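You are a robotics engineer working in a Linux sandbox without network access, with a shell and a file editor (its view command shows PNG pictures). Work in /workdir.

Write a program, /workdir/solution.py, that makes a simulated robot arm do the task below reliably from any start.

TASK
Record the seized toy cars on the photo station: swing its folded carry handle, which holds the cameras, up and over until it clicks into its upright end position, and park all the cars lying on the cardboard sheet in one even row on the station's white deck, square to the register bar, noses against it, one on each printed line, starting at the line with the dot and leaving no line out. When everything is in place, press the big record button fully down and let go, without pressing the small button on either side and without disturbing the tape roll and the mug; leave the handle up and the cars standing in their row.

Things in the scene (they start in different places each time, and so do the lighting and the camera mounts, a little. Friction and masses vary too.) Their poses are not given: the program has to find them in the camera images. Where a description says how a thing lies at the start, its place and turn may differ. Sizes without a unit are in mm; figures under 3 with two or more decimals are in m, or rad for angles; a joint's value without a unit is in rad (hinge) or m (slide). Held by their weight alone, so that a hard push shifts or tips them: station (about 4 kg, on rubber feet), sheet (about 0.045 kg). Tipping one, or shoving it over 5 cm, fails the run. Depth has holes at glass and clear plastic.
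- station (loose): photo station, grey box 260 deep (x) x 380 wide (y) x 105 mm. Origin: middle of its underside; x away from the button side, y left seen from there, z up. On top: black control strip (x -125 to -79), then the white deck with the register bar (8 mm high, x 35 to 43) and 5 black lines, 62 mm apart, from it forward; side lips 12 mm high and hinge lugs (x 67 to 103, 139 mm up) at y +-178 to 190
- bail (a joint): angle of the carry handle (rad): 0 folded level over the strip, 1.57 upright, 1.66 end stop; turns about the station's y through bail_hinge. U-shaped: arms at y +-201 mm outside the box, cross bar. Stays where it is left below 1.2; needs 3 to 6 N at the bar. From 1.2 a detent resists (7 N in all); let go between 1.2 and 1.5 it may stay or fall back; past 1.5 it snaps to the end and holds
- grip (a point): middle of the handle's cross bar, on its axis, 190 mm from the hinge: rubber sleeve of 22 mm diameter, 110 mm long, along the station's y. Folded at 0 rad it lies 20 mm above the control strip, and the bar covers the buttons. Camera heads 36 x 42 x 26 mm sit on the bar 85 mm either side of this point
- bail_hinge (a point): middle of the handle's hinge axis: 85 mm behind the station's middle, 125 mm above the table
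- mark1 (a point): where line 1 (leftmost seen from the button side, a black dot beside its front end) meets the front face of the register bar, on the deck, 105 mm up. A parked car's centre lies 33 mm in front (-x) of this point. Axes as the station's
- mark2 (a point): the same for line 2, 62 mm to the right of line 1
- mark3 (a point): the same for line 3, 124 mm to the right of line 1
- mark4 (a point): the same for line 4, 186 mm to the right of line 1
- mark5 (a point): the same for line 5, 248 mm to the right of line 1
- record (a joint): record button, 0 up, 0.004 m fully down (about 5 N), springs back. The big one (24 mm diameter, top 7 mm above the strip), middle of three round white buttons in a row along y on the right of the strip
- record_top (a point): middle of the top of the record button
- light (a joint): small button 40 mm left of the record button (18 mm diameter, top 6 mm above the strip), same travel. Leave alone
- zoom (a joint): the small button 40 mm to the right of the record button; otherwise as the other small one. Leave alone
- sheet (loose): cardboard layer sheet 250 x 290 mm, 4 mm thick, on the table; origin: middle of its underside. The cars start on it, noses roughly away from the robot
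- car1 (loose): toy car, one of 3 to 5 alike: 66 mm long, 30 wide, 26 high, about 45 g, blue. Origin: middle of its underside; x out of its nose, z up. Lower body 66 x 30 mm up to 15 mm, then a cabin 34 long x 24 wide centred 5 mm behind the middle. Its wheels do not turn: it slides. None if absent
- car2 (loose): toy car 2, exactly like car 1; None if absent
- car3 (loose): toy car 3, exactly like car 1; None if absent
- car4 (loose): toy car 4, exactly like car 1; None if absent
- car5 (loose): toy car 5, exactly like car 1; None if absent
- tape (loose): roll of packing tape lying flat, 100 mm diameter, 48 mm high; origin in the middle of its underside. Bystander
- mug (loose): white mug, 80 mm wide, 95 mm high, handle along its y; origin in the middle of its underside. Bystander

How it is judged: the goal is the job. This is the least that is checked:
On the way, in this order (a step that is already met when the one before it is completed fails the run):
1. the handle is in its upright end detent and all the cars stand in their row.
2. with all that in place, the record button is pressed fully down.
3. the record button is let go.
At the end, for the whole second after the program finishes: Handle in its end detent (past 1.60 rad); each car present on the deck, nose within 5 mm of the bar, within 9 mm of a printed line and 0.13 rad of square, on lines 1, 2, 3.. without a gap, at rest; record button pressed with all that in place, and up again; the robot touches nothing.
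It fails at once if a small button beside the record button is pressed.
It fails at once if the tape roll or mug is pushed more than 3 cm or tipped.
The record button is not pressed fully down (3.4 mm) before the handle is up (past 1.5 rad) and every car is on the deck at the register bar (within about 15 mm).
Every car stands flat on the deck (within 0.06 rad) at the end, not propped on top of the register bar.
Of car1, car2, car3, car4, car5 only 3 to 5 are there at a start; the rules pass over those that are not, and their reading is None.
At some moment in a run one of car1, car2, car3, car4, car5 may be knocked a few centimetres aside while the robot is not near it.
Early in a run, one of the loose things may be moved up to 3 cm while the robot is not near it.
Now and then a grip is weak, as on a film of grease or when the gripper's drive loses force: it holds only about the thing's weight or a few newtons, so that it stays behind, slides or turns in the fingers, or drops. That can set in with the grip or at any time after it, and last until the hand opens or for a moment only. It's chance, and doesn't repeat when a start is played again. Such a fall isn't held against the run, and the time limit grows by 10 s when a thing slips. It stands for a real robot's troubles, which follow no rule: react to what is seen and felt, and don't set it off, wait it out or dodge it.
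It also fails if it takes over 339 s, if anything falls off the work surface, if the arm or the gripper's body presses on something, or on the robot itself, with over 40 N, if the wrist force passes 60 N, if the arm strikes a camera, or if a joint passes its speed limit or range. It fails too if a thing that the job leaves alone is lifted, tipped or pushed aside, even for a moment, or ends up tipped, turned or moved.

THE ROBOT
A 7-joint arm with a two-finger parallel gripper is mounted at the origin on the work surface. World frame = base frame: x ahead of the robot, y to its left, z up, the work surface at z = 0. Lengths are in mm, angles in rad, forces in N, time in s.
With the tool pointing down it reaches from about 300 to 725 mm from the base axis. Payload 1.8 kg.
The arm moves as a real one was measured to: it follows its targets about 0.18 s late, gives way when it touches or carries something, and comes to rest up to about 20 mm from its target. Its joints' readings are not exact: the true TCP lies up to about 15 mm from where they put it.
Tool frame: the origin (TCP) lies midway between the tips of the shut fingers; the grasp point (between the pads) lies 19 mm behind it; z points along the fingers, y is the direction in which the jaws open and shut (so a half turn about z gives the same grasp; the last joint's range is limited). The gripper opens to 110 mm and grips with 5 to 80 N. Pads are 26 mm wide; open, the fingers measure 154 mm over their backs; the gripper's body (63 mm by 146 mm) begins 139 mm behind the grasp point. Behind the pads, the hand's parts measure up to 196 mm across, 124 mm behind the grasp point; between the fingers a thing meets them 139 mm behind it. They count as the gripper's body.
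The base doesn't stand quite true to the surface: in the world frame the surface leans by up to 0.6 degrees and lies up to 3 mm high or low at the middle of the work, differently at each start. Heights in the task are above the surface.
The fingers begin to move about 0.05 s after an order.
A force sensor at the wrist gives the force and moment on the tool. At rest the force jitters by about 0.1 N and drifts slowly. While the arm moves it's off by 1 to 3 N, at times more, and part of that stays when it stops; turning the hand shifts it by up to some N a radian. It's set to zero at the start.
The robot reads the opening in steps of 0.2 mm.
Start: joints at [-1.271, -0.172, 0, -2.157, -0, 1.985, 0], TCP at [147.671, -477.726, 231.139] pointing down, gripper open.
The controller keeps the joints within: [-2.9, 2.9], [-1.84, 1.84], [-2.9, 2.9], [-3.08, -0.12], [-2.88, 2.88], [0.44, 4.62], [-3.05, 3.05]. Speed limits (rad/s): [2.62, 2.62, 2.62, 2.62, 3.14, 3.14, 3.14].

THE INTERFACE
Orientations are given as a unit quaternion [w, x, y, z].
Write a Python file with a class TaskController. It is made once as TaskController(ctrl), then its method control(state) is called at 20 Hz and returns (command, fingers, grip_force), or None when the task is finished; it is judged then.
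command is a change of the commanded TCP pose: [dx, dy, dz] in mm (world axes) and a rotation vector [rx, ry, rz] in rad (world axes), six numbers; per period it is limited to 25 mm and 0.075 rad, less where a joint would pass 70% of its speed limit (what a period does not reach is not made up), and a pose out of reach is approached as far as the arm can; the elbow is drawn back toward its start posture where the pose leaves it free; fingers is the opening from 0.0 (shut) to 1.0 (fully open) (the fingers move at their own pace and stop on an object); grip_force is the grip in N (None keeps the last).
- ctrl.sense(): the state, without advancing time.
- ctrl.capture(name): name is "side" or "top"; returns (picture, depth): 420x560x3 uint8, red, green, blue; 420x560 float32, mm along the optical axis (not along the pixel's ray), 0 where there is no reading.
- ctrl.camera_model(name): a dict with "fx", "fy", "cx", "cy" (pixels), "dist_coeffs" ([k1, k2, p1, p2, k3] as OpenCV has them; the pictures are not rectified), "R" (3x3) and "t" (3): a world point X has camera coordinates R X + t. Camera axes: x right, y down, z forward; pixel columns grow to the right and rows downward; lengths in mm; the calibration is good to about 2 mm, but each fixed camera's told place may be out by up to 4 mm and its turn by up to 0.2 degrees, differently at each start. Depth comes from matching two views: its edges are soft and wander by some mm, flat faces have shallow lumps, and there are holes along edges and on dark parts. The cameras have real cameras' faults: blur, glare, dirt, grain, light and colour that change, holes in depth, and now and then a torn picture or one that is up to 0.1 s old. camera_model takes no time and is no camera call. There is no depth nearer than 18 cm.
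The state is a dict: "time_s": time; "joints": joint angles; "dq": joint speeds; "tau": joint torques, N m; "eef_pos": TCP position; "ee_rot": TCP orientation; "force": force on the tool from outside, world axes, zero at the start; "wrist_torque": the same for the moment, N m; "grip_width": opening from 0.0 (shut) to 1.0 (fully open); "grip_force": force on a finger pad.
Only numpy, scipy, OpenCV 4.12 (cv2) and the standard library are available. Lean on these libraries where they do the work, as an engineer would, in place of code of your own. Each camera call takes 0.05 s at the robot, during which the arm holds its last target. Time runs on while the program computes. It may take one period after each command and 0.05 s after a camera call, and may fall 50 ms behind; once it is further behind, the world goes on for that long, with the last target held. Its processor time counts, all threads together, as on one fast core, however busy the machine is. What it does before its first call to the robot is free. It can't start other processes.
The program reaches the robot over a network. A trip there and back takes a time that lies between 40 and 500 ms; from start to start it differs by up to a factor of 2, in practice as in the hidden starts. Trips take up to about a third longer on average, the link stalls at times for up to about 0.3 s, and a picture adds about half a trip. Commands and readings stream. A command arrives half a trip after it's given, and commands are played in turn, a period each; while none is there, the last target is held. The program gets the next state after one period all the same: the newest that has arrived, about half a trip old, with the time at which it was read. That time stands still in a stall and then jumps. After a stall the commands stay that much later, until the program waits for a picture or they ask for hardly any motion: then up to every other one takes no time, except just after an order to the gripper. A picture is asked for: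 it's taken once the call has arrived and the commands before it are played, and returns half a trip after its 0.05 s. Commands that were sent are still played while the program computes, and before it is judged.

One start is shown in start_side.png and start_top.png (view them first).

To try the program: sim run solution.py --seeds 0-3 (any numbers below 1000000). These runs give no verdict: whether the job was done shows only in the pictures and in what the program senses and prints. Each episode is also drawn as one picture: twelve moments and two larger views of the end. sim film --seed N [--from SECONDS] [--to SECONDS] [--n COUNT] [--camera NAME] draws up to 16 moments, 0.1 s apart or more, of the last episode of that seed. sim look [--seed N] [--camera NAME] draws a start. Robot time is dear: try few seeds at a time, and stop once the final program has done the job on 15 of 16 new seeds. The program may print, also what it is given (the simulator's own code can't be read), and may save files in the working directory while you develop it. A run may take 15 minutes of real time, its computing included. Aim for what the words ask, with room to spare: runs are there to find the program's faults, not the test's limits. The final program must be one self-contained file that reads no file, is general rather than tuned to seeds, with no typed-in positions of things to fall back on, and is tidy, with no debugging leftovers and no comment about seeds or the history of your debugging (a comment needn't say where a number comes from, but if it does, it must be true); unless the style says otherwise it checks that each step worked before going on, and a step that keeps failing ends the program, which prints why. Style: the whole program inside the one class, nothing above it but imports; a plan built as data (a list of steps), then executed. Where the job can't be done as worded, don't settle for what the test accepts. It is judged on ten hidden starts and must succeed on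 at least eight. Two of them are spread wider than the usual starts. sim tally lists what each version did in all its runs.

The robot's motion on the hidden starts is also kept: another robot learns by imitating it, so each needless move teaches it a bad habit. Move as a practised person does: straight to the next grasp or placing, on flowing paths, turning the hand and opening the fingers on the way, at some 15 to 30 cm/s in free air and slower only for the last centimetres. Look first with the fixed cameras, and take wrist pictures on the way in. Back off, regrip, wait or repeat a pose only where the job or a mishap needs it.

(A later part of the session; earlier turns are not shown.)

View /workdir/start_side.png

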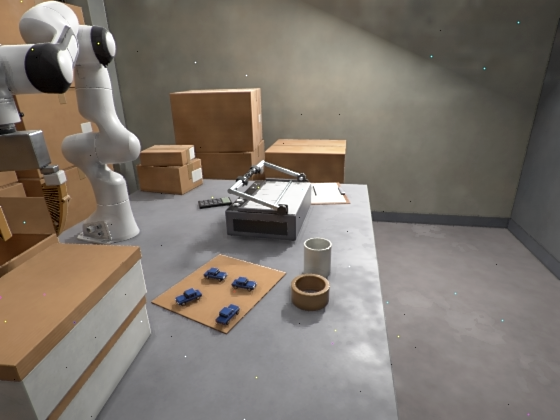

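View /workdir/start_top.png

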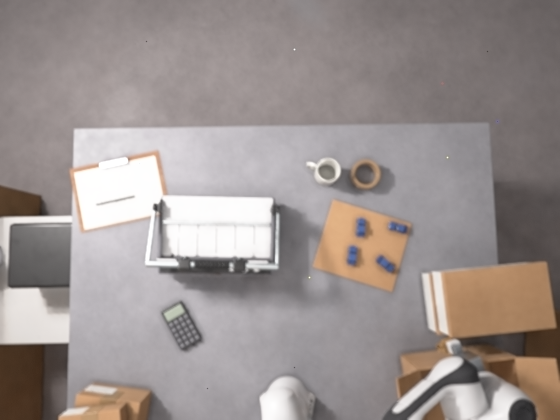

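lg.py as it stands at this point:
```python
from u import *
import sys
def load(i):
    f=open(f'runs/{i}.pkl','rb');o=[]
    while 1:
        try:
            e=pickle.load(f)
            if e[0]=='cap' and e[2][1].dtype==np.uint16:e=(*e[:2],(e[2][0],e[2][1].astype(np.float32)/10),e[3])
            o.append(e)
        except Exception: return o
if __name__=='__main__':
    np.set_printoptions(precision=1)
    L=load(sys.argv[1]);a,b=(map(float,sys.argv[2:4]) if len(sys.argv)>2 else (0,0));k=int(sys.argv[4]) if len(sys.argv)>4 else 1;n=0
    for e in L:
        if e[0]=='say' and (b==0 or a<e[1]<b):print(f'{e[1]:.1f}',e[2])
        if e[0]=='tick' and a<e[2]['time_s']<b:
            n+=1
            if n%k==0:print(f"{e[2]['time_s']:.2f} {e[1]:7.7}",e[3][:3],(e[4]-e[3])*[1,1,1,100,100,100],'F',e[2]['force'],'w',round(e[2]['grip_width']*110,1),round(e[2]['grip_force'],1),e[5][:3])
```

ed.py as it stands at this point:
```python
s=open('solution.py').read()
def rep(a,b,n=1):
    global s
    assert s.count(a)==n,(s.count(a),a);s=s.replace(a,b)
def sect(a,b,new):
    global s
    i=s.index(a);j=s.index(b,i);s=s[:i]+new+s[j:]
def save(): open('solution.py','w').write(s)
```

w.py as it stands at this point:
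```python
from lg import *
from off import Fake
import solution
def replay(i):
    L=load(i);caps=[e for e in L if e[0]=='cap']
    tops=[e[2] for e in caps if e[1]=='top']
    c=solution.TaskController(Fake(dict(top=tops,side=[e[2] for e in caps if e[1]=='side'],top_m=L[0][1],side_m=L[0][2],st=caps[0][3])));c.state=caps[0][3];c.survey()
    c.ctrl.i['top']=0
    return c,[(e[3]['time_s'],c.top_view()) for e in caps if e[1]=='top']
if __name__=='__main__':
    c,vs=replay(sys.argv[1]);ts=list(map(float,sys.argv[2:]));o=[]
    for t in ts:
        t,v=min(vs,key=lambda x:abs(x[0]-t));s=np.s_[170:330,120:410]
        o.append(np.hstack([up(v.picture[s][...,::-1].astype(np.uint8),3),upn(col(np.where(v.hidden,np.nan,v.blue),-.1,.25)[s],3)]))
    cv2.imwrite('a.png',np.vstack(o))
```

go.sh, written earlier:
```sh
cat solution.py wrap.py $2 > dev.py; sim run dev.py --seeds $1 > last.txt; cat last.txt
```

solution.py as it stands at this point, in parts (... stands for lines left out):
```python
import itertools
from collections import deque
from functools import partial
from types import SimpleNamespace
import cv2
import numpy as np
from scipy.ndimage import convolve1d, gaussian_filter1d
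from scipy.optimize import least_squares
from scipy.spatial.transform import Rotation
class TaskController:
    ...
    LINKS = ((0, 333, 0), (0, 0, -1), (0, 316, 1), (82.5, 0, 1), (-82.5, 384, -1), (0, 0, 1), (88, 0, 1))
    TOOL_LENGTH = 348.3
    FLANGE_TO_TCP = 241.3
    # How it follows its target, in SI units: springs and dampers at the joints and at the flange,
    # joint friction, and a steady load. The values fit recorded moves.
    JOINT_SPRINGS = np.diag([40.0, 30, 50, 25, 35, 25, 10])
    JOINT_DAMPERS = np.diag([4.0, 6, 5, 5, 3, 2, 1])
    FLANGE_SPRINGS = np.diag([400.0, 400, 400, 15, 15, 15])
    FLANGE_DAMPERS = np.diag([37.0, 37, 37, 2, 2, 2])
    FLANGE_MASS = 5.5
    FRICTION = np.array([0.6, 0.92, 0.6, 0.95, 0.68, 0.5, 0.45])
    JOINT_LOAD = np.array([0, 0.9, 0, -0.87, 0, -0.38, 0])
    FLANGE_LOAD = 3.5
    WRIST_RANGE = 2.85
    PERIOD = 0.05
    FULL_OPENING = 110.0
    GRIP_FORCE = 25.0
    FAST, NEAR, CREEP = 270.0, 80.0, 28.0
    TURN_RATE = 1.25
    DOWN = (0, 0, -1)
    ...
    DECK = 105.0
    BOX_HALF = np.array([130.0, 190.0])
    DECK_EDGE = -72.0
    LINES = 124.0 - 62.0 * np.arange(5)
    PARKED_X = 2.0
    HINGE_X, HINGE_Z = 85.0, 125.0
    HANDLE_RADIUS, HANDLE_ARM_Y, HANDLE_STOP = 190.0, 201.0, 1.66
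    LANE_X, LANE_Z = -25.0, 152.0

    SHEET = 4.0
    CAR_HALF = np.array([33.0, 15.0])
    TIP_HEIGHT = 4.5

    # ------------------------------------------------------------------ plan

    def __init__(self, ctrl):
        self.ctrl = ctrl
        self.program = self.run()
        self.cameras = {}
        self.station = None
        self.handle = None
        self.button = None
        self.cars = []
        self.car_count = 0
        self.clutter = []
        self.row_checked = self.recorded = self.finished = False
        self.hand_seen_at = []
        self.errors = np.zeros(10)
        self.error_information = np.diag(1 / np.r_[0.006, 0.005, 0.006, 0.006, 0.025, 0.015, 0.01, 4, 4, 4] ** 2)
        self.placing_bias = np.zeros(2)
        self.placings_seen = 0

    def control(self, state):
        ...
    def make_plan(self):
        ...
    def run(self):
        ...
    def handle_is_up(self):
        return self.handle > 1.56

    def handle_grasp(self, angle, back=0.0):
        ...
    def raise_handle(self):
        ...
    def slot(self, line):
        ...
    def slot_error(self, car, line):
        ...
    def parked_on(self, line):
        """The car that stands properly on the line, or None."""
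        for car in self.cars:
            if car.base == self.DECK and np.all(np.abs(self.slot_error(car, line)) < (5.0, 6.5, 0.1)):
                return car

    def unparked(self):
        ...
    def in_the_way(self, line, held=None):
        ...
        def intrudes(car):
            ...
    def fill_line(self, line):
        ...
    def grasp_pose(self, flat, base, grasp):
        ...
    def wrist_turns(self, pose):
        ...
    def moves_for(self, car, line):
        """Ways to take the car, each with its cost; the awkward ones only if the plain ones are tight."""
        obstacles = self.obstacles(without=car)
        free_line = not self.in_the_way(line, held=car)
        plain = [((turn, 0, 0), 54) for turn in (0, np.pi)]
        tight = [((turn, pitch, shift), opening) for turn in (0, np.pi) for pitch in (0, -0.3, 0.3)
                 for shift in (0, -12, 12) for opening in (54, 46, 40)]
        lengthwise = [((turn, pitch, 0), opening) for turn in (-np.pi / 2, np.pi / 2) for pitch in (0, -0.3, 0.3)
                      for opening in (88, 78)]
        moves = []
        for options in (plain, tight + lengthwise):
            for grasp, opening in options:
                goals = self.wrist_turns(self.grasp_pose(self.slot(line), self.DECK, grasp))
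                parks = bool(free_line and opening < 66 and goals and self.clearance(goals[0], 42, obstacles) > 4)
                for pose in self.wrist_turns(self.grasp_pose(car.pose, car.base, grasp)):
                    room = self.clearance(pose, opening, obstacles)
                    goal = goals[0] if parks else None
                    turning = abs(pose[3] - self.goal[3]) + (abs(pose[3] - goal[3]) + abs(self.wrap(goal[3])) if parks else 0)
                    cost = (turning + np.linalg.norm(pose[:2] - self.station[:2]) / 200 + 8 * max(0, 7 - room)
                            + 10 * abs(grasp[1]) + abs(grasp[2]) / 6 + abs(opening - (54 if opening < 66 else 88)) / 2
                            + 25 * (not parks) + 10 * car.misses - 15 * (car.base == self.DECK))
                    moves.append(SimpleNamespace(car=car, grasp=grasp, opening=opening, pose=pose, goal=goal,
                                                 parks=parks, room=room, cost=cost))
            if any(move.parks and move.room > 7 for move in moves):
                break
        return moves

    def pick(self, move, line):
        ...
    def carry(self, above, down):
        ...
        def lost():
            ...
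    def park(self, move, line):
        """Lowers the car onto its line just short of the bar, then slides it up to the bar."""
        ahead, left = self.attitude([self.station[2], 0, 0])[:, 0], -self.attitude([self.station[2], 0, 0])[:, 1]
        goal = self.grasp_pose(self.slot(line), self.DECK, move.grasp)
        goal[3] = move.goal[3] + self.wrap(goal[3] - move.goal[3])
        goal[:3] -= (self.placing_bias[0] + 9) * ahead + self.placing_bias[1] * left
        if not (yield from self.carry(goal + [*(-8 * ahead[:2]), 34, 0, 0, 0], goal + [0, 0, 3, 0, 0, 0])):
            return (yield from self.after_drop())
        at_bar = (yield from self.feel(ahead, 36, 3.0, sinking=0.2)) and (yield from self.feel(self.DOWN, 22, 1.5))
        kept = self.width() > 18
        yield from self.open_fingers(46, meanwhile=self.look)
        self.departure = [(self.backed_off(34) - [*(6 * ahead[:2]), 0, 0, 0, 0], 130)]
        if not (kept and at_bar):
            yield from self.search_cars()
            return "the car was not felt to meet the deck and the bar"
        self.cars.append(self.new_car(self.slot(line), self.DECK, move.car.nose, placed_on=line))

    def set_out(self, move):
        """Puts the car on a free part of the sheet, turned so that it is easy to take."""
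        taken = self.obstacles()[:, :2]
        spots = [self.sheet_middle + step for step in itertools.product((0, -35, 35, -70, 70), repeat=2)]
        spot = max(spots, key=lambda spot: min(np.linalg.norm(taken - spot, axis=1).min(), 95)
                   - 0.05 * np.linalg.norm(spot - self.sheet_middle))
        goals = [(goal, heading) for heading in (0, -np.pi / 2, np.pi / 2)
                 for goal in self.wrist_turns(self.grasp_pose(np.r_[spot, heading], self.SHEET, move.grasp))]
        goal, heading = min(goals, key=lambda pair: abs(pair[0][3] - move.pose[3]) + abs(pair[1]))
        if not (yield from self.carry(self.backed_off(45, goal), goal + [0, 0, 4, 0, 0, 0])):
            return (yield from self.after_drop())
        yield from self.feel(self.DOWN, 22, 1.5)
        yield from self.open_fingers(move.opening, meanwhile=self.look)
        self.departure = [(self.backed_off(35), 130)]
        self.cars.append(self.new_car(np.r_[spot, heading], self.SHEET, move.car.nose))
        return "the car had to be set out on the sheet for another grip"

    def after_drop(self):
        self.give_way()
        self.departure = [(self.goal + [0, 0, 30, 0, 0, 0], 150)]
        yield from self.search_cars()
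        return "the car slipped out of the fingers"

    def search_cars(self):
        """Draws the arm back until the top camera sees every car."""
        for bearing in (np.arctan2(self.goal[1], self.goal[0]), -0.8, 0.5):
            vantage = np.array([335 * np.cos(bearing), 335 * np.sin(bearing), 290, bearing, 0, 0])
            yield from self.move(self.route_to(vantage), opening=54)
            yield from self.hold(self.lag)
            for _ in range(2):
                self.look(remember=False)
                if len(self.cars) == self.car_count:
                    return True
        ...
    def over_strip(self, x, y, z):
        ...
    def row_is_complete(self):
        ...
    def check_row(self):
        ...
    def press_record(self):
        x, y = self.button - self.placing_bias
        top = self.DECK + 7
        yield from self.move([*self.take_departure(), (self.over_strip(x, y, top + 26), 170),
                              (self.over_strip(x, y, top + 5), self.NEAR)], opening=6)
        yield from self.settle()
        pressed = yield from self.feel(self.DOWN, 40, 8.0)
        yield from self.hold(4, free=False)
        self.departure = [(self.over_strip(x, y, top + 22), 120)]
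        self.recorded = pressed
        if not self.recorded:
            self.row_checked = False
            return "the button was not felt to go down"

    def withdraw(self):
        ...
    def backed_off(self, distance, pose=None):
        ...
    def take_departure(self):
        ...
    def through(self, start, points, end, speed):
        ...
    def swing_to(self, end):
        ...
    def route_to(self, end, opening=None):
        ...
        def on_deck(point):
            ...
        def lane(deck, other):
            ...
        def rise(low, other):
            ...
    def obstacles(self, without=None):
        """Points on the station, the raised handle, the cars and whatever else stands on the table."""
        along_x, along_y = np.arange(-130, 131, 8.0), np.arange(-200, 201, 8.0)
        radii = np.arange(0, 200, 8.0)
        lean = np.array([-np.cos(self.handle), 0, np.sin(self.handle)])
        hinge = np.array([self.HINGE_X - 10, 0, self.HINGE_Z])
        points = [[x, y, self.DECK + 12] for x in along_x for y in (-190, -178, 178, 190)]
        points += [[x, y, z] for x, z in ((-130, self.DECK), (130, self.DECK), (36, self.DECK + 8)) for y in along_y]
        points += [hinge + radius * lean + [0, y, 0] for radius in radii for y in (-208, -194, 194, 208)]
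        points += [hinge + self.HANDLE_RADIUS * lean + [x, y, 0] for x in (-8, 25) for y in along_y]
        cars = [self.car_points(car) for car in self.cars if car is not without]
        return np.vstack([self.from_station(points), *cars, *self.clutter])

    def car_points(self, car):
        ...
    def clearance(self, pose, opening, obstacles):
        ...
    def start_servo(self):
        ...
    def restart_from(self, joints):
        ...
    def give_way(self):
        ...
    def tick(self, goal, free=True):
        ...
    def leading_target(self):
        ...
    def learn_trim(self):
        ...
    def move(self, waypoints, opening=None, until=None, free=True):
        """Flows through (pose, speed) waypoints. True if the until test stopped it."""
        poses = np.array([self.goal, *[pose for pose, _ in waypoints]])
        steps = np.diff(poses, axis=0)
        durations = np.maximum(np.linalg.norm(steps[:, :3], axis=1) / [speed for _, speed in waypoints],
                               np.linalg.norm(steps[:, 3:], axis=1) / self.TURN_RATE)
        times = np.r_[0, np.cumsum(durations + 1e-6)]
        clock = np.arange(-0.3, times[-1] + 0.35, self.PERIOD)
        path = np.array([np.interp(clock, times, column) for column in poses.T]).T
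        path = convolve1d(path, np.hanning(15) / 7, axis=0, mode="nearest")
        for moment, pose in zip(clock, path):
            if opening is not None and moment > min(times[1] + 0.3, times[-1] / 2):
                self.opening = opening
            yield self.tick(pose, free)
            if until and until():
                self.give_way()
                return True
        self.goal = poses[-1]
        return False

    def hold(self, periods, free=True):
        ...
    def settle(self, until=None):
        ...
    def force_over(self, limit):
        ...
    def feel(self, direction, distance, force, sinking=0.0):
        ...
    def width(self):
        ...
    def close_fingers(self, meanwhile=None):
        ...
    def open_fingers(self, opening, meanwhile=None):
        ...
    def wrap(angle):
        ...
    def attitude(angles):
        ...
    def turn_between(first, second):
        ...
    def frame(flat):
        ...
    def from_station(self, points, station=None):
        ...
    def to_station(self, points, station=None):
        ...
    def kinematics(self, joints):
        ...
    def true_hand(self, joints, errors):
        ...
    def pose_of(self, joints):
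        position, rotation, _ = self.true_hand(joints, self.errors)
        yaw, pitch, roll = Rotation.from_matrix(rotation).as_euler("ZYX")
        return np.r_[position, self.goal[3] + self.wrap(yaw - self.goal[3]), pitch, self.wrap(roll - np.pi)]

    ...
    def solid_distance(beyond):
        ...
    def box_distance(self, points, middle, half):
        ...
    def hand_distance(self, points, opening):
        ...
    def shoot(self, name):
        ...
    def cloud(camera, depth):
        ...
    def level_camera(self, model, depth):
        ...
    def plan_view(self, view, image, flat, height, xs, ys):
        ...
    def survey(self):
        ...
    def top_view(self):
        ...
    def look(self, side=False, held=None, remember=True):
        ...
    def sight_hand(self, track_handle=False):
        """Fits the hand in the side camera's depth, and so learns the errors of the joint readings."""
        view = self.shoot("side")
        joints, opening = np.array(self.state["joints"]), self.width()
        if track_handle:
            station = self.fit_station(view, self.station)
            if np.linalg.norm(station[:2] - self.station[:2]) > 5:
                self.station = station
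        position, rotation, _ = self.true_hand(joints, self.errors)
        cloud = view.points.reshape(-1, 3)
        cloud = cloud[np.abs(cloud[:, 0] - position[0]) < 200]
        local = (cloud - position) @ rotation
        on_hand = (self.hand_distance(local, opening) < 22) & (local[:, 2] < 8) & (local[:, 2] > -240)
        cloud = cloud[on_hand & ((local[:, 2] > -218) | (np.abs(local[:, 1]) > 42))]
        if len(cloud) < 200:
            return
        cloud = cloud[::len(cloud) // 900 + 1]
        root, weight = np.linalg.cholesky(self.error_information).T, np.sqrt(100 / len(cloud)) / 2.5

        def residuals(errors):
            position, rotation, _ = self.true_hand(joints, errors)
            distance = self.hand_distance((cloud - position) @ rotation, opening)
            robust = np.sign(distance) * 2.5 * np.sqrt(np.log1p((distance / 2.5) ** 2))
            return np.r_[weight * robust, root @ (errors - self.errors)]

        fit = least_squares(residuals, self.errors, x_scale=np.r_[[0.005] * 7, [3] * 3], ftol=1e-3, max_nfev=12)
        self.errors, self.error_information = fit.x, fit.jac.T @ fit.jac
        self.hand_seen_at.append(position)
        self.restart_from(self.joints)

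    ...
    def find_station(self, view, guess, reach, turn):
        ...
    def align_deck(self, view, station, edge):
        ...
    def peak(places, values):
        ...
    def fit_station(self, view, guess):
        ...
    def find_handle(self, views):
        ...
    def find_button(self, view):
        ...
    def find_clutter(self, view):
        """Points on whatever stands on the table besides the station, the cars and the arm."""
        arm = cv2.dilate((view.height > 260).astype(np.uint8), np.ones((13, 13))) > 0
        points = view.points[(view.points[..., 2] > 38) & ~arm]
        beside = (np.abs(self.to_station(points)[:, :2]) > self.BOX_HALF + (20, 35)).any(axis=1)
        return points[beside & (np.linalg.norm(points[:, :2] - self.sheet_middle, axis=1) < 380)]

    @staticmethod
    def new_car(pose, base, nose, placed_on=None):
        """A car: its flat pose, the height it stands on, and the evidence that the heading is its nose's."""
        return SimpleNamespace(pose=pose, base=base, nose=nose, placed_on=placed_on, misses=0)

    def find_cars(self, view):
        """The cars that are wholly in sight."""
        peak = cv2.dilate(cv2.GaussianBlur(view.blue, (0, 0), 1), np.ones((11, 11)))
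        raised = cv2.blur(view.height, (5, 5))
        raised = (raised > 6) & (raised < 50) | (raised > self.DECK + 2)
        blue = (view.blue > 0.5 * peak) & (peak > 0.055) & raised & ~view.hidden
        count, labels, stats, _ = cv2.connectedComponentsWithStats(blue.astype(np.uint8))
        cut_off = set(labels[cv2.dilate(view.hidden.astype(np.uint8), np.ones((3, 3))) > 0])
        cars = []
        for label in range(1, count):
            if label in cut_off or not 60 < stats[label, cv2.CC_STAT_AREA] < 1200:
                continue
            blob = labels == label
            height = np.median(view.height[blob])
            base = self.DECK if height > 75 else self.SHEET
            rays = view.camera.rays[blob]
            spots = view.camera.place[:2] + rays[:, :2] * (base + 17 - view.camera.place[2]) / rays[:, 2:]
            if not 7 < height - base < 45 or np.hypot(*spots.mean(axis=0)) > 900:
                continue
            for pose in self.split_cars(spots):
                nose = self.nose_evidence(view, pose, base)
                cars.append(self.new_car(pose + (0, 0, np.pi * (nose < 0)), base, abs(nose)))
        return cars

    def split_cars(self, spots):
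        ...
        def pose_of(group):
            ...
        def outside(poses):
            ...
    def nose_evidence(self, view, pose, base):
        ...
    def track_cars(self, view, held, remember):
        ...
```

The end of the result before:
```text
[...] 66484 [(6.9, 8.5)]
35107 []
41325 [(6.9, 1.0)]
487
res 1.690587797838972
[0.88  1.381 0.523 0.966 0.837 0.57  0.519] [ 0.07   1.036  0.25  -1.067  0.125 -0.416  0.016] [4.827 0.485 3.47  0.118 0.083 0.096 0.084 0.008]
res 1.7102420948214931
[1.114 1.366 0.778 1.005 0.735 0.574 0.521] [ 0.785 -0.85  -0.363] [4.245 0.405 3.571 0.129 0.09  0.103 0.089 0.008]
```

```bash
cd /workdir; python3 lg.py 26519 44.2 45; python3 - <<'E'
from ed import *
import ed
rep("[0.6, 0.92, 0.6, 0.95, 0.68, 0.5, 0.45]","[0.7, 1.05, 0.65, 1.0, 0.73, 0.55, 0.48]")
rep("[0, 0.9, 0, -0.87, 0, -0.38, 0]","[0, 1.0, 0, -1.0, 0, -0.4, 0]")
rep("FLANGE_LOAD = 3.5","FLANGE_LOAD = 3.9")
sect("    def feel(","    def width",'''    def feel(self, direction, distance, force, sliding=False):
        """Creeps along the direction until it is resisted with the force.

        Returns the (travel, resistance) readings on the way, or None if nothing is met.
        Sliding, it also sinks until it rests lightly on what is below, and allows for the friction there.
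        """
        direction, readings = np.array(direction, float), []
        for tick in range(int(distance / self.CREEP / self.PERIOD)):
            push = self.state["force"] - self.free_force
            readings.append((self.pose_of(self.state["joints"])[:3] @ direction, -push @ direction))
            if readings[-1][1] > force + sliding * 0.5 * np.clip(push[2], 0, 4):
                return readings
            step = direction - (0, 0, 0.2 * (sliding and push[2] < 1))
            yield self.tick(self.goal + np.r_[step, 0, 0, 0] * self.CREEP * self.PERIOD * min(1, (tick + 1) / 3), free=False)
        return None

''')
rep("self.feel(ahead, 36, 3.0, sinking=0.2)","self.feel(ahead, 40, 2.5, sliding=True)")
sect("        pressed = yield from self.feel","        if not self.recorded:",'''        readings = yield from self.feel(self.DOWN, 42, 7.5)
        self.departure = [(self.over_strip(x, y, top + 22), 120)]
        if readings:
            touch = max((travel for travel, resistance in readings if resistance < 1.8), default=readings[0][0])
            self.recorded = readings[-1][0] - touch > 2.8
''')
rep("yield self.tick(pose, free)","yield self.tick(pose, free and moment > 0.3)")
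rep("self.handle > 1.56","self.handle > 1.53")
rep("(5.0, 6.5, 0.1)","(4.2, 7.0, 0.1)")
rep("max(0, 7 - room)","max(0, 6 - room)")
rep("+ 10 * abs(grasp[1]) + abs(grasp[2]) / 6 + abs(opening - (54 if opening < 66 else 88)) / 2","+ 40 * abs(grasp[1]) + abs(grasp[2]) / 3 + abs(opening - (54 if opening < 66 else 88)) / 2")
rep("move.room > 7","move.room > 6")
sect("        position, rotation, _ = self.true_hand(joints, self.errors)\n        cloud","        self.errors, self.error_information",'''        errors, root = self.errors, np.linalg.cholesky(self.error_information).T
        cloud = view.points.reshape(-1, 3)
        cloud = cloud[np.linalg.norm(cloud - self.backed_off(110)[:3], axis=1) < 190]

        def in_tool_frame(points, errors):
            position, rotation, _ = self.true_hand(joints, errors)
            return (points - position) @ rotation

        def residuals(errors, points, softness):
            distance = self.hand_distance(in_tool_frame(points, errors), opening)
            robust = np.sign(distance) * softness * np.sqrt(np.log1p((distance / softness) ** 2))
            return np.r_[robust * 4 / np.sqrt(len(points)), root @ (errors - self.errors)]

        for margin, softness, count in ((30, 8.0, 250), (10, 2.5, 900)):
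            local = in_tool_frame(cloud, errors)
            below_wrist = (local[:, 2] > -218) | ((np.abs(local[:, 1]) > 42) & (local[:, 2] > -240))
            points = cloud[(self.hand_distance(local, opening) < margin) & (local[:, 2] < 8) & below_wrist]
            if len(points) < 200:
                return
            fit = least_squares(residuals, errors, args=(points[::len(points) // count + 1], softness),
                                x_scale=np.r_[[0.005] * 7, [3] * 3], ftol=1e-3, max_nfev=10)
            errors = fit.x
''')
rep("self.hand_seen_at.append(position)","self.hand_seen_at.append(self.goal[:3])")
rep("0.01, 4, 4, 4]","0.01, 5, 5, 4]")
save()
E
cat > drop.py <<'E'

_T=TaskController
class TaskController(_T):
    def make_plan(s):
        s.k=0;s.handle_real=s.handle
        return [("drop",lambda:s.k>=s.car_count,s.drop,9),("see",lambda:s.finished,s.see,2)]
    def drop(s):
        if s.k==0:
            s.first=list(s.cars);s.hand_seen_at=[np.zeros(3)]
            yield from s.move(s.swing_to(np.r_[s.sheet_middle,150,0,0,0]),opening=54)
        car=s.first[s.k];s.k+=1
        s.cars=[car];s.look=lambda *a,**k:None
        g=[((t,0,0),p) for t in(np.pi/2,-np.pi/2) for p in s.wrist_turns(s.grasp_pose(car.pose,car.base,(t,[0,-.5,.5,-.5,.5][s.k-1],0)))]
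        gr,p=min(g,key=lambda x:abs(x[1][3]-s.goal[3]))
        yield from s.move([(s.backed_off(70,p),250)],opening=90);yield from s.settle()
        if s.k==1:s.sight_hand()
        yield from s.move([(s.backed_off(30,p),80),(p,80)],until=s.force_over(9));yield from s.close_fingers()
        q=p.copy();q[2]+=[150,25,25,90,90][s.k-1];q[4]*=-1
        yield from s.move([(p+[0,0,20,0,0,0],100),(q,200)]);yield from s.hold(4)
        yield from s.open_fingers(90);yield from s.move([(np.r_[q[:2],170,q[3],0,0],200)])
    def see(s):
        yield from s.move([(np.array([330,0,300,0,0,0.]),250)]);yield from s.hold(5)
        for i in range(3):s.ctrl.capture('top');s.ctrl.capture('side')
        s.finished=True
E
cp -r runs runs_a; sh go.sh 0-1 drop.py
```

```text
44.24 move    [ 577.3 -189.6   47.7] [  0.1  -4.  -38.2   5.5  -0.3  -0.2] F [ 0.5 -1.  -0.9] w 27.6 25.0 [1.7 0.1 0.4]
44.29 move    [ 575.8 -186.8   56.1] [  2.   -6.9 -45.1   8.7  -0.1  -0.2] F [ 0.3 -0.7 -1.2] w 27.6 25.0 [1.8 0.1 0.4]
44.34 move    [ 574.  -183.4   64.8] [  4.2 -10.4 -51.2  12.8   0.   -0.2] F [-0.6 -1.  -1.8] w 27.6 25.0 [1.9 0.1 0.5]
44.39 move    [ 571.8 -179.2   73.7] [  6.5 -14.3 -56.3  17.6   0.1  -0.2] F [-0.5 -1.  -1.7] w 27.6 25.0 [1.9 0.1 0.5]
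44.44 move    [ 569.3 -174.6   82.8] [  8.9 -18.4 -60.3  22.6   0.1  -0.2] F [-0.3  0.7 -1.5] w 27.6 25.0 [1.9 0.1 0.5]
44.49 move    [ 566.6 -169.5   91.9] [ 11.3 -22.5 -63.1  27.6   0.1  -0.2] F [ 0.8 -0.9 -1.5] w 27.6 25.0 [1.9 0.1 0.5]
44.54 move    [ 563.7 -164.   100.7] [ 13.7 -26.7 -64.6  32.    0.   -0.2] F [ 0.7 -1.6 -1.3] w 27.4 21.4 [1.9 0.1 0.5]
44.59 move    [ 560.6 -158.2  109. ] [ 16.1 -30.9 -64.6  35.8  -0.1  -0.2] F [ 2.  -1.9  0. ] w 27.9 16.2 [1.9 0.1 0.5]
44.64 move    [ 557.3 -151.8  116.5] [ 18.4 -35.2 -63.2  38.6  -0.1  -0.1] F [ 1.3 -3.1 -0.8] w 27.9 15.6 [1.9 0.1 0.5]
44.69 move    [ 553.6 -145.   123. ] [ 20.6 -39.3 -60.4  40.6  -0.1  -0.2] F [ 1.  -2.3 -0.8] w 27.9 15.5 [1.9 0.1 0.5]
44.74 move    [ 549.6 -137.5  128.5] [ 22.8 -43.1 -56.2  41.8  -0.1  -0.3] F [ 0.2 -2.2 -1.7] w 27.9 15.5 [1.9 0.1 0.5]
44.79 move    [ 545.4 -129.4  132.8] [ 25.  -46.7 -50.9  42.4  -0.2  -0.3] F [ 0.7 -2.  -1.3] w 27.9 15.5 [1.9 0.1 0.5]
44.84 move    [ 540.8 -120.7  136.2] [ 27.1 -50.1 -44.7  42.6  -0.2  -0.4] F [-0.2 -0.7 -1.1] w 27.9 15.5 [1.9 0.1 0.5]
44.89 move    [ 535.9 -111.6  138.8] [ 29.  -53.3 -38.1  42.6  -0.3  -0.4] F [ 1.7 -1.2  0.7] w 27.9 15.5 [1.9 0.1 0.5]
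44.94 move    [ 530.9 -102.2  140.8] [ 30.6 -56.4 -31.5  42.6  -0.3  -0.4] F [ 0.8 -1.2 -1.3] w 27.9 15.5 [1.9 0.1 0.5]
44.99 move    [525.9 -92.6 142.5] [ 32.  -59.2 -25.5  42.5  -0.4  -0.4] F [ 1.  -1.5  0.4] w 27.9 15.5 [1.9 0.1 0.5]
seed 0: ran (43.63 s, 0.2 s of it while the program computed)
  peaks (forces smoothed over 0.04 s; joint_speed as a share of its limit): {'wrist_N': 3.68, 'joint_speed': 0.71}
  printed:
    ID 26519
    Done: handle up, 5 cars parked, record pressed.
seed 1: ran (38.48 s, 0.08 s of it while the program computed)
  peaks (forces smoothed over 0.04 s; joint_speed as a share of its limit): {'wrist_N': 5.98, 'joint_speed': 0.71}
  printed:
    ID 66484
    Done: handle up, 4 cars parked, record pressed.
seed 0 drawn, picture: /workdir/pics/film_18_0.png
seed 1 drawn, picture: /workdir/pics/film_18_1.png
2 run
```

```bash
cd /workdir; cat > t.py <<'E'
from w import *
rows=[]
for i in sys.argv[1:]:
    c,vs=replay(i);L=load(i);v=vs[-1][1];c.ctrl.i['side']=len(c.ctrl.d['side'])-1;sd=c.shoot('side')
    print([(x.pose*[1,1,57],round(x.nose,1)) for x in c.find_cars(v)])
    s=np.s_[195:315,265:425]
    rows.append(np.hstack([up(v.picture[s][...,::-1].clip(0,255).astype(np.uint8),4),upn(col(v.blue,-.1,.25)[s],4),up(sd.picture[225:345,140:300,::-1].astype(np.uint8),4)]))
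cv2.imwrite('a.png',np.vstack(rows))
E
python3 t.py 26519 66484
```

View /workdir/a.png

```text
[(array([ 567.98, -207.26,  140.05]), 2.1), (array([ 560.11, -115.55,  321.85]), 1.6), (array([ 481.8 , -254.19,  344.13]), 1.7), (array([467.93, -30.68,   8.28]), 1.7), (array([ 462.61, -158.6 ,  157.71]), 1.7)]
[(array([ 632.01, -175.03,  317.79]), 1.4), (array([ 558.61, -276.92, -155.46]), 1.6), (array([ 497.68, -150.4 ,   75.23]), 1.8)]
```

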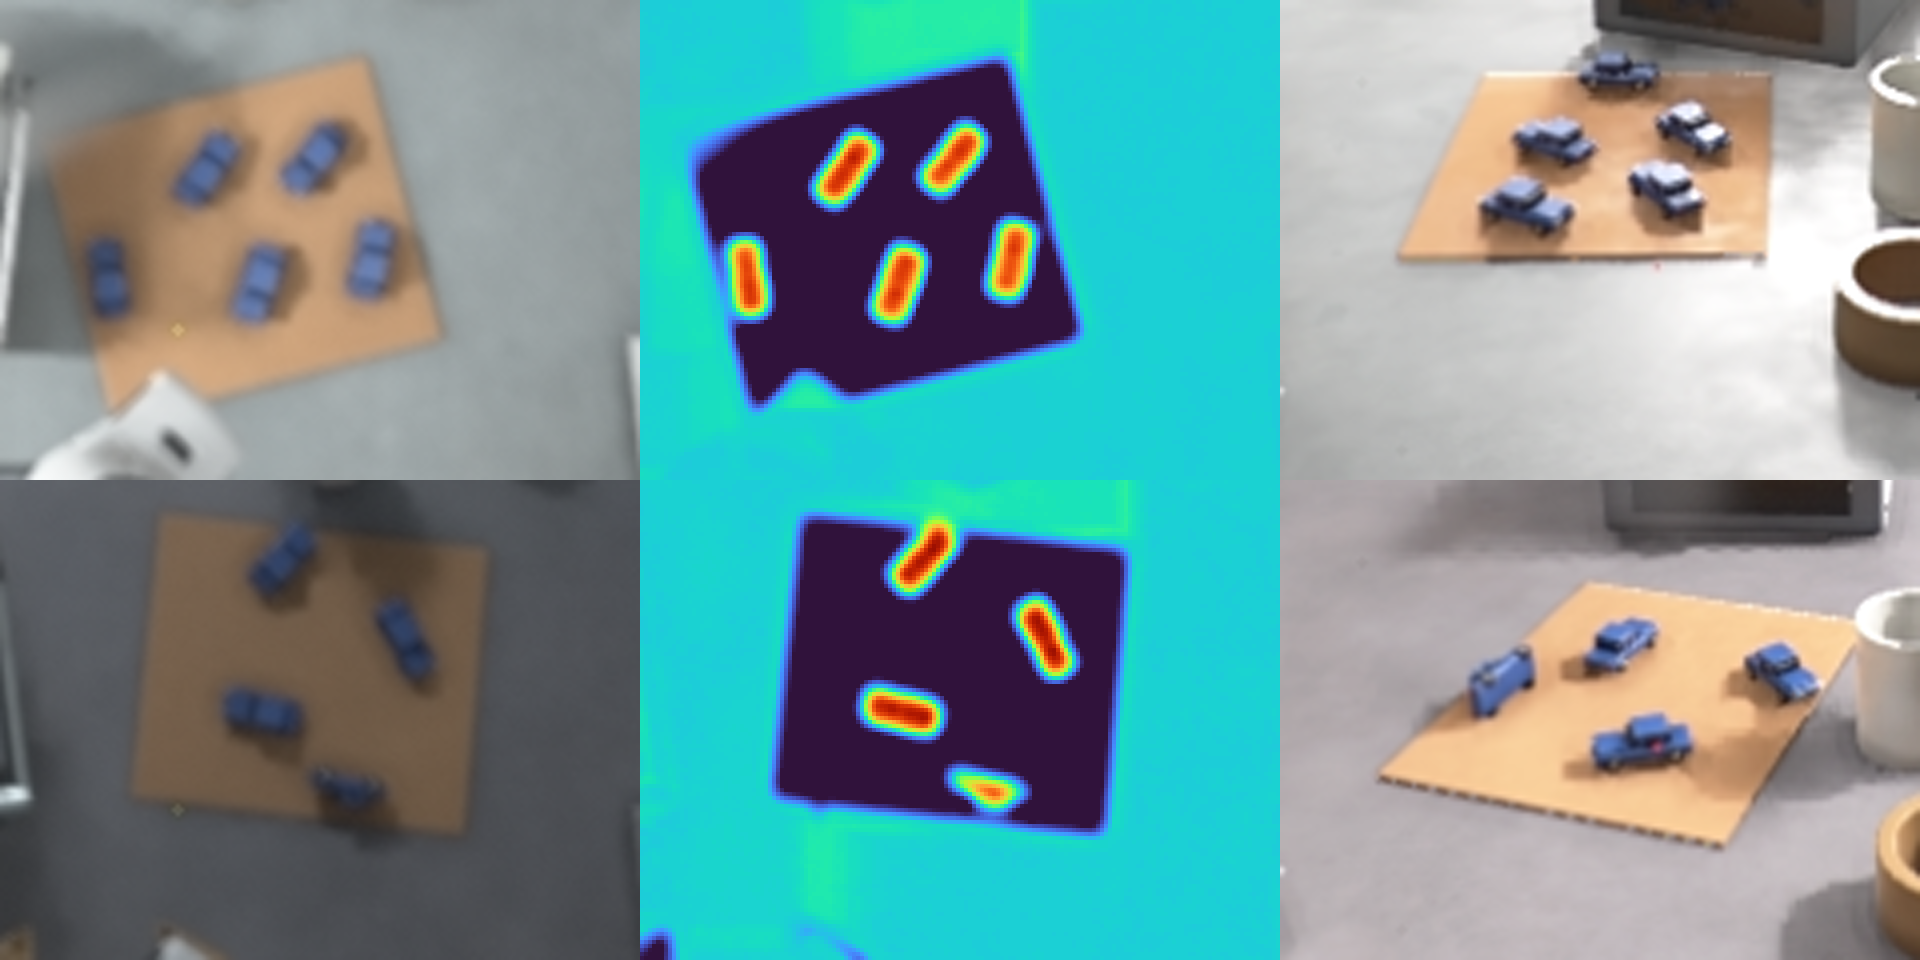

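```bash
cd /workdir; python3 - <<'E'
from ed import *
import ed
rep("    TIP_HEIGHT = 4.5\n","    TIP_HEIGHT = 4.5\n    RIGHTING_LEANS = (0.4, -0.65)\n")
rep("if car.base == self.DECK and np.all(","if car.upright and car.base == self.DECK and np.all(")
rep('''        moves = []
        for options in (plain, tight + lengthwise):
''','''        righting = [((turn, lean * np.sign(turn), 0), opening) for turn in (-np.pi / 2, np.pi / 2)
                    for lean in (self.RIGHTING_LEANS[0], 0) for opening in (88, 78)]
        moves = []
        for options in (plain, tight + lengthwise) if car.upright else (righting,):
''')
rep("+ 40 * abs(grasp[1]) + abs(grasp[2]) / 3","+ (40 if car.upright else -20) * abs(grasp[1]) + abs(grasp[2]) / 3")
sect("    def set_out(","    def after_drop",'''    def set_out(self, move):
        """Puts the car on a free part of the sheet, turned so that it is easy to take.

        A tumbled car is let go with the hand leaning toward the base, so that it tips over toward its wheels.
        """
        grasp, headings = move.grasp, (0, -np.pi / 2, np.pi / 2)
        if not move.car.upright:
            grasp, headings = (grasp[0], self.RIGHTING_LEANS[1] * np.sign(grasp[0]), grasp[2]), (-1.3,)
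        obstacles, choices = self.obstacles(), []
        for step, heading in itertools.product(itertools.product((0, -40, 40, -80, 80), repeat=2), headings):
            flat = np.r_[self.sheet_middle + step, heading]
            space = min(np.linalg.norm(obstacles[:, :2] - flat[:2], axis=1).min(), 80)
            for goal in self.wrist_turns(self.grasp_pose(flat, self.SHEET, grasp)):
                choices.append((abs(goal[3] - move.pose[3]) + 2 * abs(heading) + np.hypot(*step) / 40 - space / 3, flat, goal))
        _, flat, goal = min(choices, key=lambda choice: choice[0])
        hover = 4 if move.car.upright else 10
        if not (yield from self.carry(goal + [0, 0, 45, 0, 0, 0], goal + [0, 0, hover, 0, 0, 0])):
            return (yield from self.after_drop())
        yield from self.feel(self.DOWN, 30, 1.5)
        yield from self.open_fingers(move.opening, meanwhile=self.look)
        self.departure = [(self.backed_off(40), 130)]
        if not move.car.upright:
            yield from self.search_cars()
            return "a tumbled car had to be turned over"
        self.cars.append(self.new_car(flat, self.SHEET, move.car.nose))
        return "a car had to be set out on the sheet for another grip"

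''')
rep('''    def new_car(pose, base, nose, placed_on=None):
        """A car: its flat pose, the height it stands on, and the evidence that the heading is its nose's."""
        return SimpleNamespace(pose=pose, base=base, nose=nose, placed_on=placed_on, misses=0)''','''    def new_car(pose, base, nose, upright=True, placed_on=None):
        """A car: its flat pose, the height it stands on, and the evidence that the heading is its nose's.

        For a car on its side the heading is the one that has the roof on the left.
        """
        return SimpleNamespace(pose=pose, base=base, nose=nose, upright=upright, placed_on=placed_on, misses=0)''')
rep("not 60 < stats","not 35 < stats")
rep('''        cars = [self.car_points(car) for''','''        points += [[-105, y, self.DECK + 7] for y in np.arange(-145, -44, 5.0)]
        cars = [self.car_points(car) for''')
save()
E
cat > drop.py <<'E'

_T=TaskController
class TaskController(_T):
    RIGHTING_LEANS=(.6,-.75)
    def make_plan(s):
        s.k=0
        return [("tip",lambda:s.k>=4,s.tip,9)]
    def tip(s):
        if s.k==0:
            s.hand_seen_at=[np.zeros(3)]
            yield from s.move(s.swing_to(np.r_[s.sheet_middle,150,0,0,0]),opening=88)
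        if s.k in(0,2,3): car=max([c for c in s.cars if c.nose>1.2],key=lambda c:-np.linalg.norm(c.pose[:2]-s.sheet_middle))
        else:
            car=min(s.cars,key=lambda c:np.linalg.norm(c.pose[:2]-s.last))
            if np.cos(car.pose[2]+1.3)<0: car.pose[2]+=np.pi
        s.k+=1;car.upright=False
        m=min(s.moves_for(car,0),key=lambda m:m.cost)
        if not (yield from s.pick(m,0)): yield from s.set_out(m)
        s.ctrl.capture('side')
    def open_fingers(s,*a,**k):
        s.last=s.goal[:2];yield from super().open_fingers(*a,**k)
    def search_cars(s):
        r=yield from super().search_cars();return r
E
sh go.sh 1-2 drop.py;  for i in $(grep -oP 'ID \K\d+' last.txt); do echo == $i; python3 lg.py $i | cut -c1-260; done;  python3 t.py 66484 35107
```

View /workdir/a.png

```text
seed 1: stopped at 25.16 s: the arm or the gripper's body pressed on something with over 40 N (gripper body/arm wrist3 on sheet_c0) (25.16 s, 0.22 s of it while the program computed)
  peaks (forces smoothed over 0.04 s; joint_speed as a share of its limit): {'wrist_N': 44.84, 'joint_speed': 0.71}
  printed:
    ID 66484
seed 2: ran (45.45 s, 0.33 s of it while the program computed)
  peaks (forces smoothed over 0.04 s; joint_speed as a share of its limit): {'wrist_N': 8.64, 'joint_speed': 0.74}
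  printed:
    ID 35107
    Done: handle up, 3 cars parked, record pressed.
seed 1 drawn, picture: /workdir/pics/film_20_1.png
seed 2 drawn, picture: /workdir/pics/film_20_2.png
2 run
== 66484
0.5 survey [512.1 264.3  12. ] 0.01108869278191365 lag 5 [ 610.3 -152.1  312.1]n1.6 [ 558.4 -276.7 -156.3]n1.6 [ 498.  -150.4   75.6]n1.8 [ 467.6 -256.7   81.3]n1.8
2.9 pick [ 501.3 -151.3   16.9  -14.3  -34.2    0. ] (-1.5707963267948966, np.float64(-0.6), 0) 88 False 22.1
5.3 sight [-13.1   7.9  -7.5  -0.8   2.2   0.4] [  2.    0.9   1.6  -5.5   8.1 -15.5   2.2  -6.3   5.5  -0.7] [512.1 264.3  12. ]
7.9 look [512.1 264.3  12. ] 0.01 None bias [0. 0.] [ 610.3 -152.1  312.1]n2.7 [ 558.6 -277.  -156.9]n2.7 [ 467.5 -258.1   80.1]n3.0 [ 498.  -150.4   75.6]n1.8TUMBLED
8.0 closed 28.4 24.975338227814063 [-8.1 -4.5 11.8  1.3  6.4 -2.8] [0.1 0.4 0.3]
10.9 look [512.1 264.3  12. ] 0.01 None bias [0. 0.] [ 610.1 -152.   312.7]n3.6 [ 558.6 -276.5 -155.8]n3.4 [ 497.2 -151.    74.9]n3.0 [ 467.5 -256.8   81.7]n4.0
10.9 pick [ 493.9 -150.2   16.9  -15.    34.2    0. ] (1.5707963267948966, np.float64(0.6), 0) 88 False 20.0
14.7 look [512.1 264.3  12. ] 0.01 None bias [0. 0.] [ 610.1 -152.   312.7]n3.6 [ 558.6 -276.5 -155.8]n3.4 [ 497.2 -151.   254.9]n3.0TUMBLED [ 467.5 -256.8   81.7]n4.0
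14.8 closed 60.5 24.949641899729613 [-1.4 -1.4  6.3  2.2  0.1  1. ] [0.4 0.6 0.2]
19.2 feel [ 0  0 -1] None [-100.  -381.7   29.5] [-0.2  0.4 -0.2] 60.5
19.6 look [512.1 264.3  12. ] 0.01 None bias [0. 0.] [ 610.3 -152.1  312.1]n4.1 [ 558.5 -276.8 -156.2]n4.0 [ 467.6 -256.7   81.3]n4.5 [ 460.2 -130.5   96.4]n1.1
22.0 look [512.1 264.3  12. ] 0.01 None bias [0. 0.] [ 610.1 -152.   312.7]n4.6 [ 558.5 -276.6 -155.5]n4.4 [ 467.6 -256.7   81.3]n5.0 [ 454.2 -133.4   96.2]n1.3
22.0 pick [ 557.1 -273.6   16.9  -65.1   34.2    0. ] (1.5707963267948966, np.float64(0.6), 0) 88 False 28.2
== 35107
0.5 survey [526.7 283.1 -10. ] 0.1882163717243624 lag 5 [ 502.4 -185.1 -169.8]n1.6 [ 487.  -268.3  154.7]n1.8 [ 463.2 -111.2  313.7]n2.0
2.9 pick [ 501.8 -181.8   16.9  -79.3   34.2    0. ] (1.5707963267948966, np.float64(0.6), 0) 88 False 27.8
4.9 sight [ 9.5 10.5  6.   0.5  2.1  2. ] [ 2.5 -0.8  3.5  1.1 27.6 -7.5 -3.1  2.7  0.6  1.4] [526.7 283.1 -10. ]
6.7 look [526.7 283.1 -10. ] 0.19 None bias [0. 0.] [ 462.9 -111.5  313.3]n3.4 [ 502.4 -185.1 -169.8]n1.6TUMBLED [ 487.  -268.3  154.7]n1.8
6.8 closed 63.2 25.000130720436573 [-1.9 -1.3 -1.6 -0.3 -0.4 -0.6] [-0.2 -0.2  0.3]
11.8 feel [ 0  0 -1] None [  65.9 -397.4   35.6] [ 0.1  0.2 -0.1] 63.2
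12.2 look [526.7 283.1 -10. ] 0.19 None bias [0. 0.] [ 546.2 -118.7  279.6]n0.7 [ 462.9 -111.5  313.3]n3.4 [ 487.  -268.3  154.7]n1.8
14.8 look [526.7 283.1 -10. ] 0.19 None bias [0. 0.] [ 541.  -117.9  277.6]n0.8 [ 487.2 -267.7  153.7]n3.3 [ 463.  -111.7  312.9]n4.7
14.8 pick [ 537.7 -118.3   16.9    7.5   34.2    0. ] (1.5707963267948966, np.float64(0.6), 0) 88 False 51.3
18.7 look [526.7 283.1 -10. ] 0.19 None bias [0. 0.] [ 486.9 -268.1  155.7]n4.2 [ 541.  -117.9  277.6]n0.8TUMBLED [ 463.  -111.7  312.9]n4.7
18.8 closed 63.7 24.978372397199564 [ 2.6 -1.4  1.  -2.4  1.  -4. ] [ 0.2  0.3 -0. ]
22.9 feel [ 0  0 -1] [(np.float64(-29.809495633365948), np.float64(-0.16743353641481373)), (np.float64(-30.017391855437772), np.float64(0.13653774205702562)), (np.float64(-30.194857075285476), np.float64(0.23570321192886223)), (np.float64(-30.385821170323066),
23.3 look [526.7 283.1 -10. ] 0.19 None bias [0. 0.] [ 487.  -267.8  153.9]n4.4 [ 462.7 -110.8  312.9]n5.2 [ 419.2 -172.9  280.3]n0.6
25.8 look [526.7 283.1 -10. ] 0.2 None bias [0. 0.] [ 487.  -268.3  154.7]n4.8 [ 463.1 -111.5  315.1]n5.7 [ 418.9 -171.7  282. ]n0.3
25.8 pick [ 460.7 -113.9   16.9   44.8   34.2    0. ] (1.5707963267948966, np.float64(0.6), 0) 88 False 31.9
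29.5 look [526.7 283.1 -10. ] 0.18 None bias [0. 0.] [ 489.2 -271.   158.5]n5.1 [ 418.8 -175.7  283.7]n0.2 [ 463.1 -111.5  315.1]n5.7TUMBLED
29.6 closed 63.0 24.97022379633563 [ 8.3 -0.7 -2.4 -3.2  5.2 -6.8] [-0.2  0.1  0. ]
33.5 feel [ 0  0 -1] [(np.float64(-33.70143636438105), np.float64(-0.1610542993357823)), (np.float64(-33.401321236282925), np.float64(0.09421948157168103)), (np.float64(-33.10209383197303), np.float64(0.030482899538634256)), (np.float64(-32.80080803711066), np
33.9 look [526.7 283.1 -10. ] 0.2 None bias [0. 0.] [ 557.3 -232.4  294.4]n0.9 [ 489.2 -271.   158.5]n5.1 [ 418.8 -175.7  283.7]n0.2
36.6 look [526.7 283.1 -10. ] 0.2 None bias [0. 0.] [ 561.4 -229.7  291.3]n1.3 [ 488.5 -271.5  157.4]n5.7 [ 418.  -176.6  103.4]n0.0
36.6 pick [ 489.8 -268.3   16.9   67.   -34.2    0. ] (-1.5707963267948966, np.float64(-0.6), 0) 88 False 15.6
40.6 look [526.7 283.1 -10. ] 0.19 None bias [0. 0.] [ 561.2 -229.3  289.8]n1.3 [ 417.2 -175.9  103.5]n0.2 [ 488.5 -271.5  157.4]n5.7TUMBLED
40.7 closed 50.3 25.65498768704856 [-6.9  7.1  7.1 -0.4  9.6 -6.1] [-0.1  0.1  0.1]
43.9 look [526.7 283.1 -10. ] 0.19 None bias [0. 0.] [ 561.  -227.7  296.5]n1.5 [ 481.9 -267.1  154.9]n5.9 [ 418.  -176.6  103.4]n0.2
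[(array([ 610.07, -152.03,  311.04]), 1.7), (array([ 558.52, -276.63, -154.67]), 1.6), (array([ 467.65, -256.7 ,   80.89]), 1.9), (array([ 454.18, -133.39,   95.7 ]), 0.5)]
[(array([ 560.99, -227.64,  294.99]), 0.6), (array([ 481.93, -267.04,  154.09]), 1.9), (array([ 417.98, -176.63,  102.81]), 0.1)]
```

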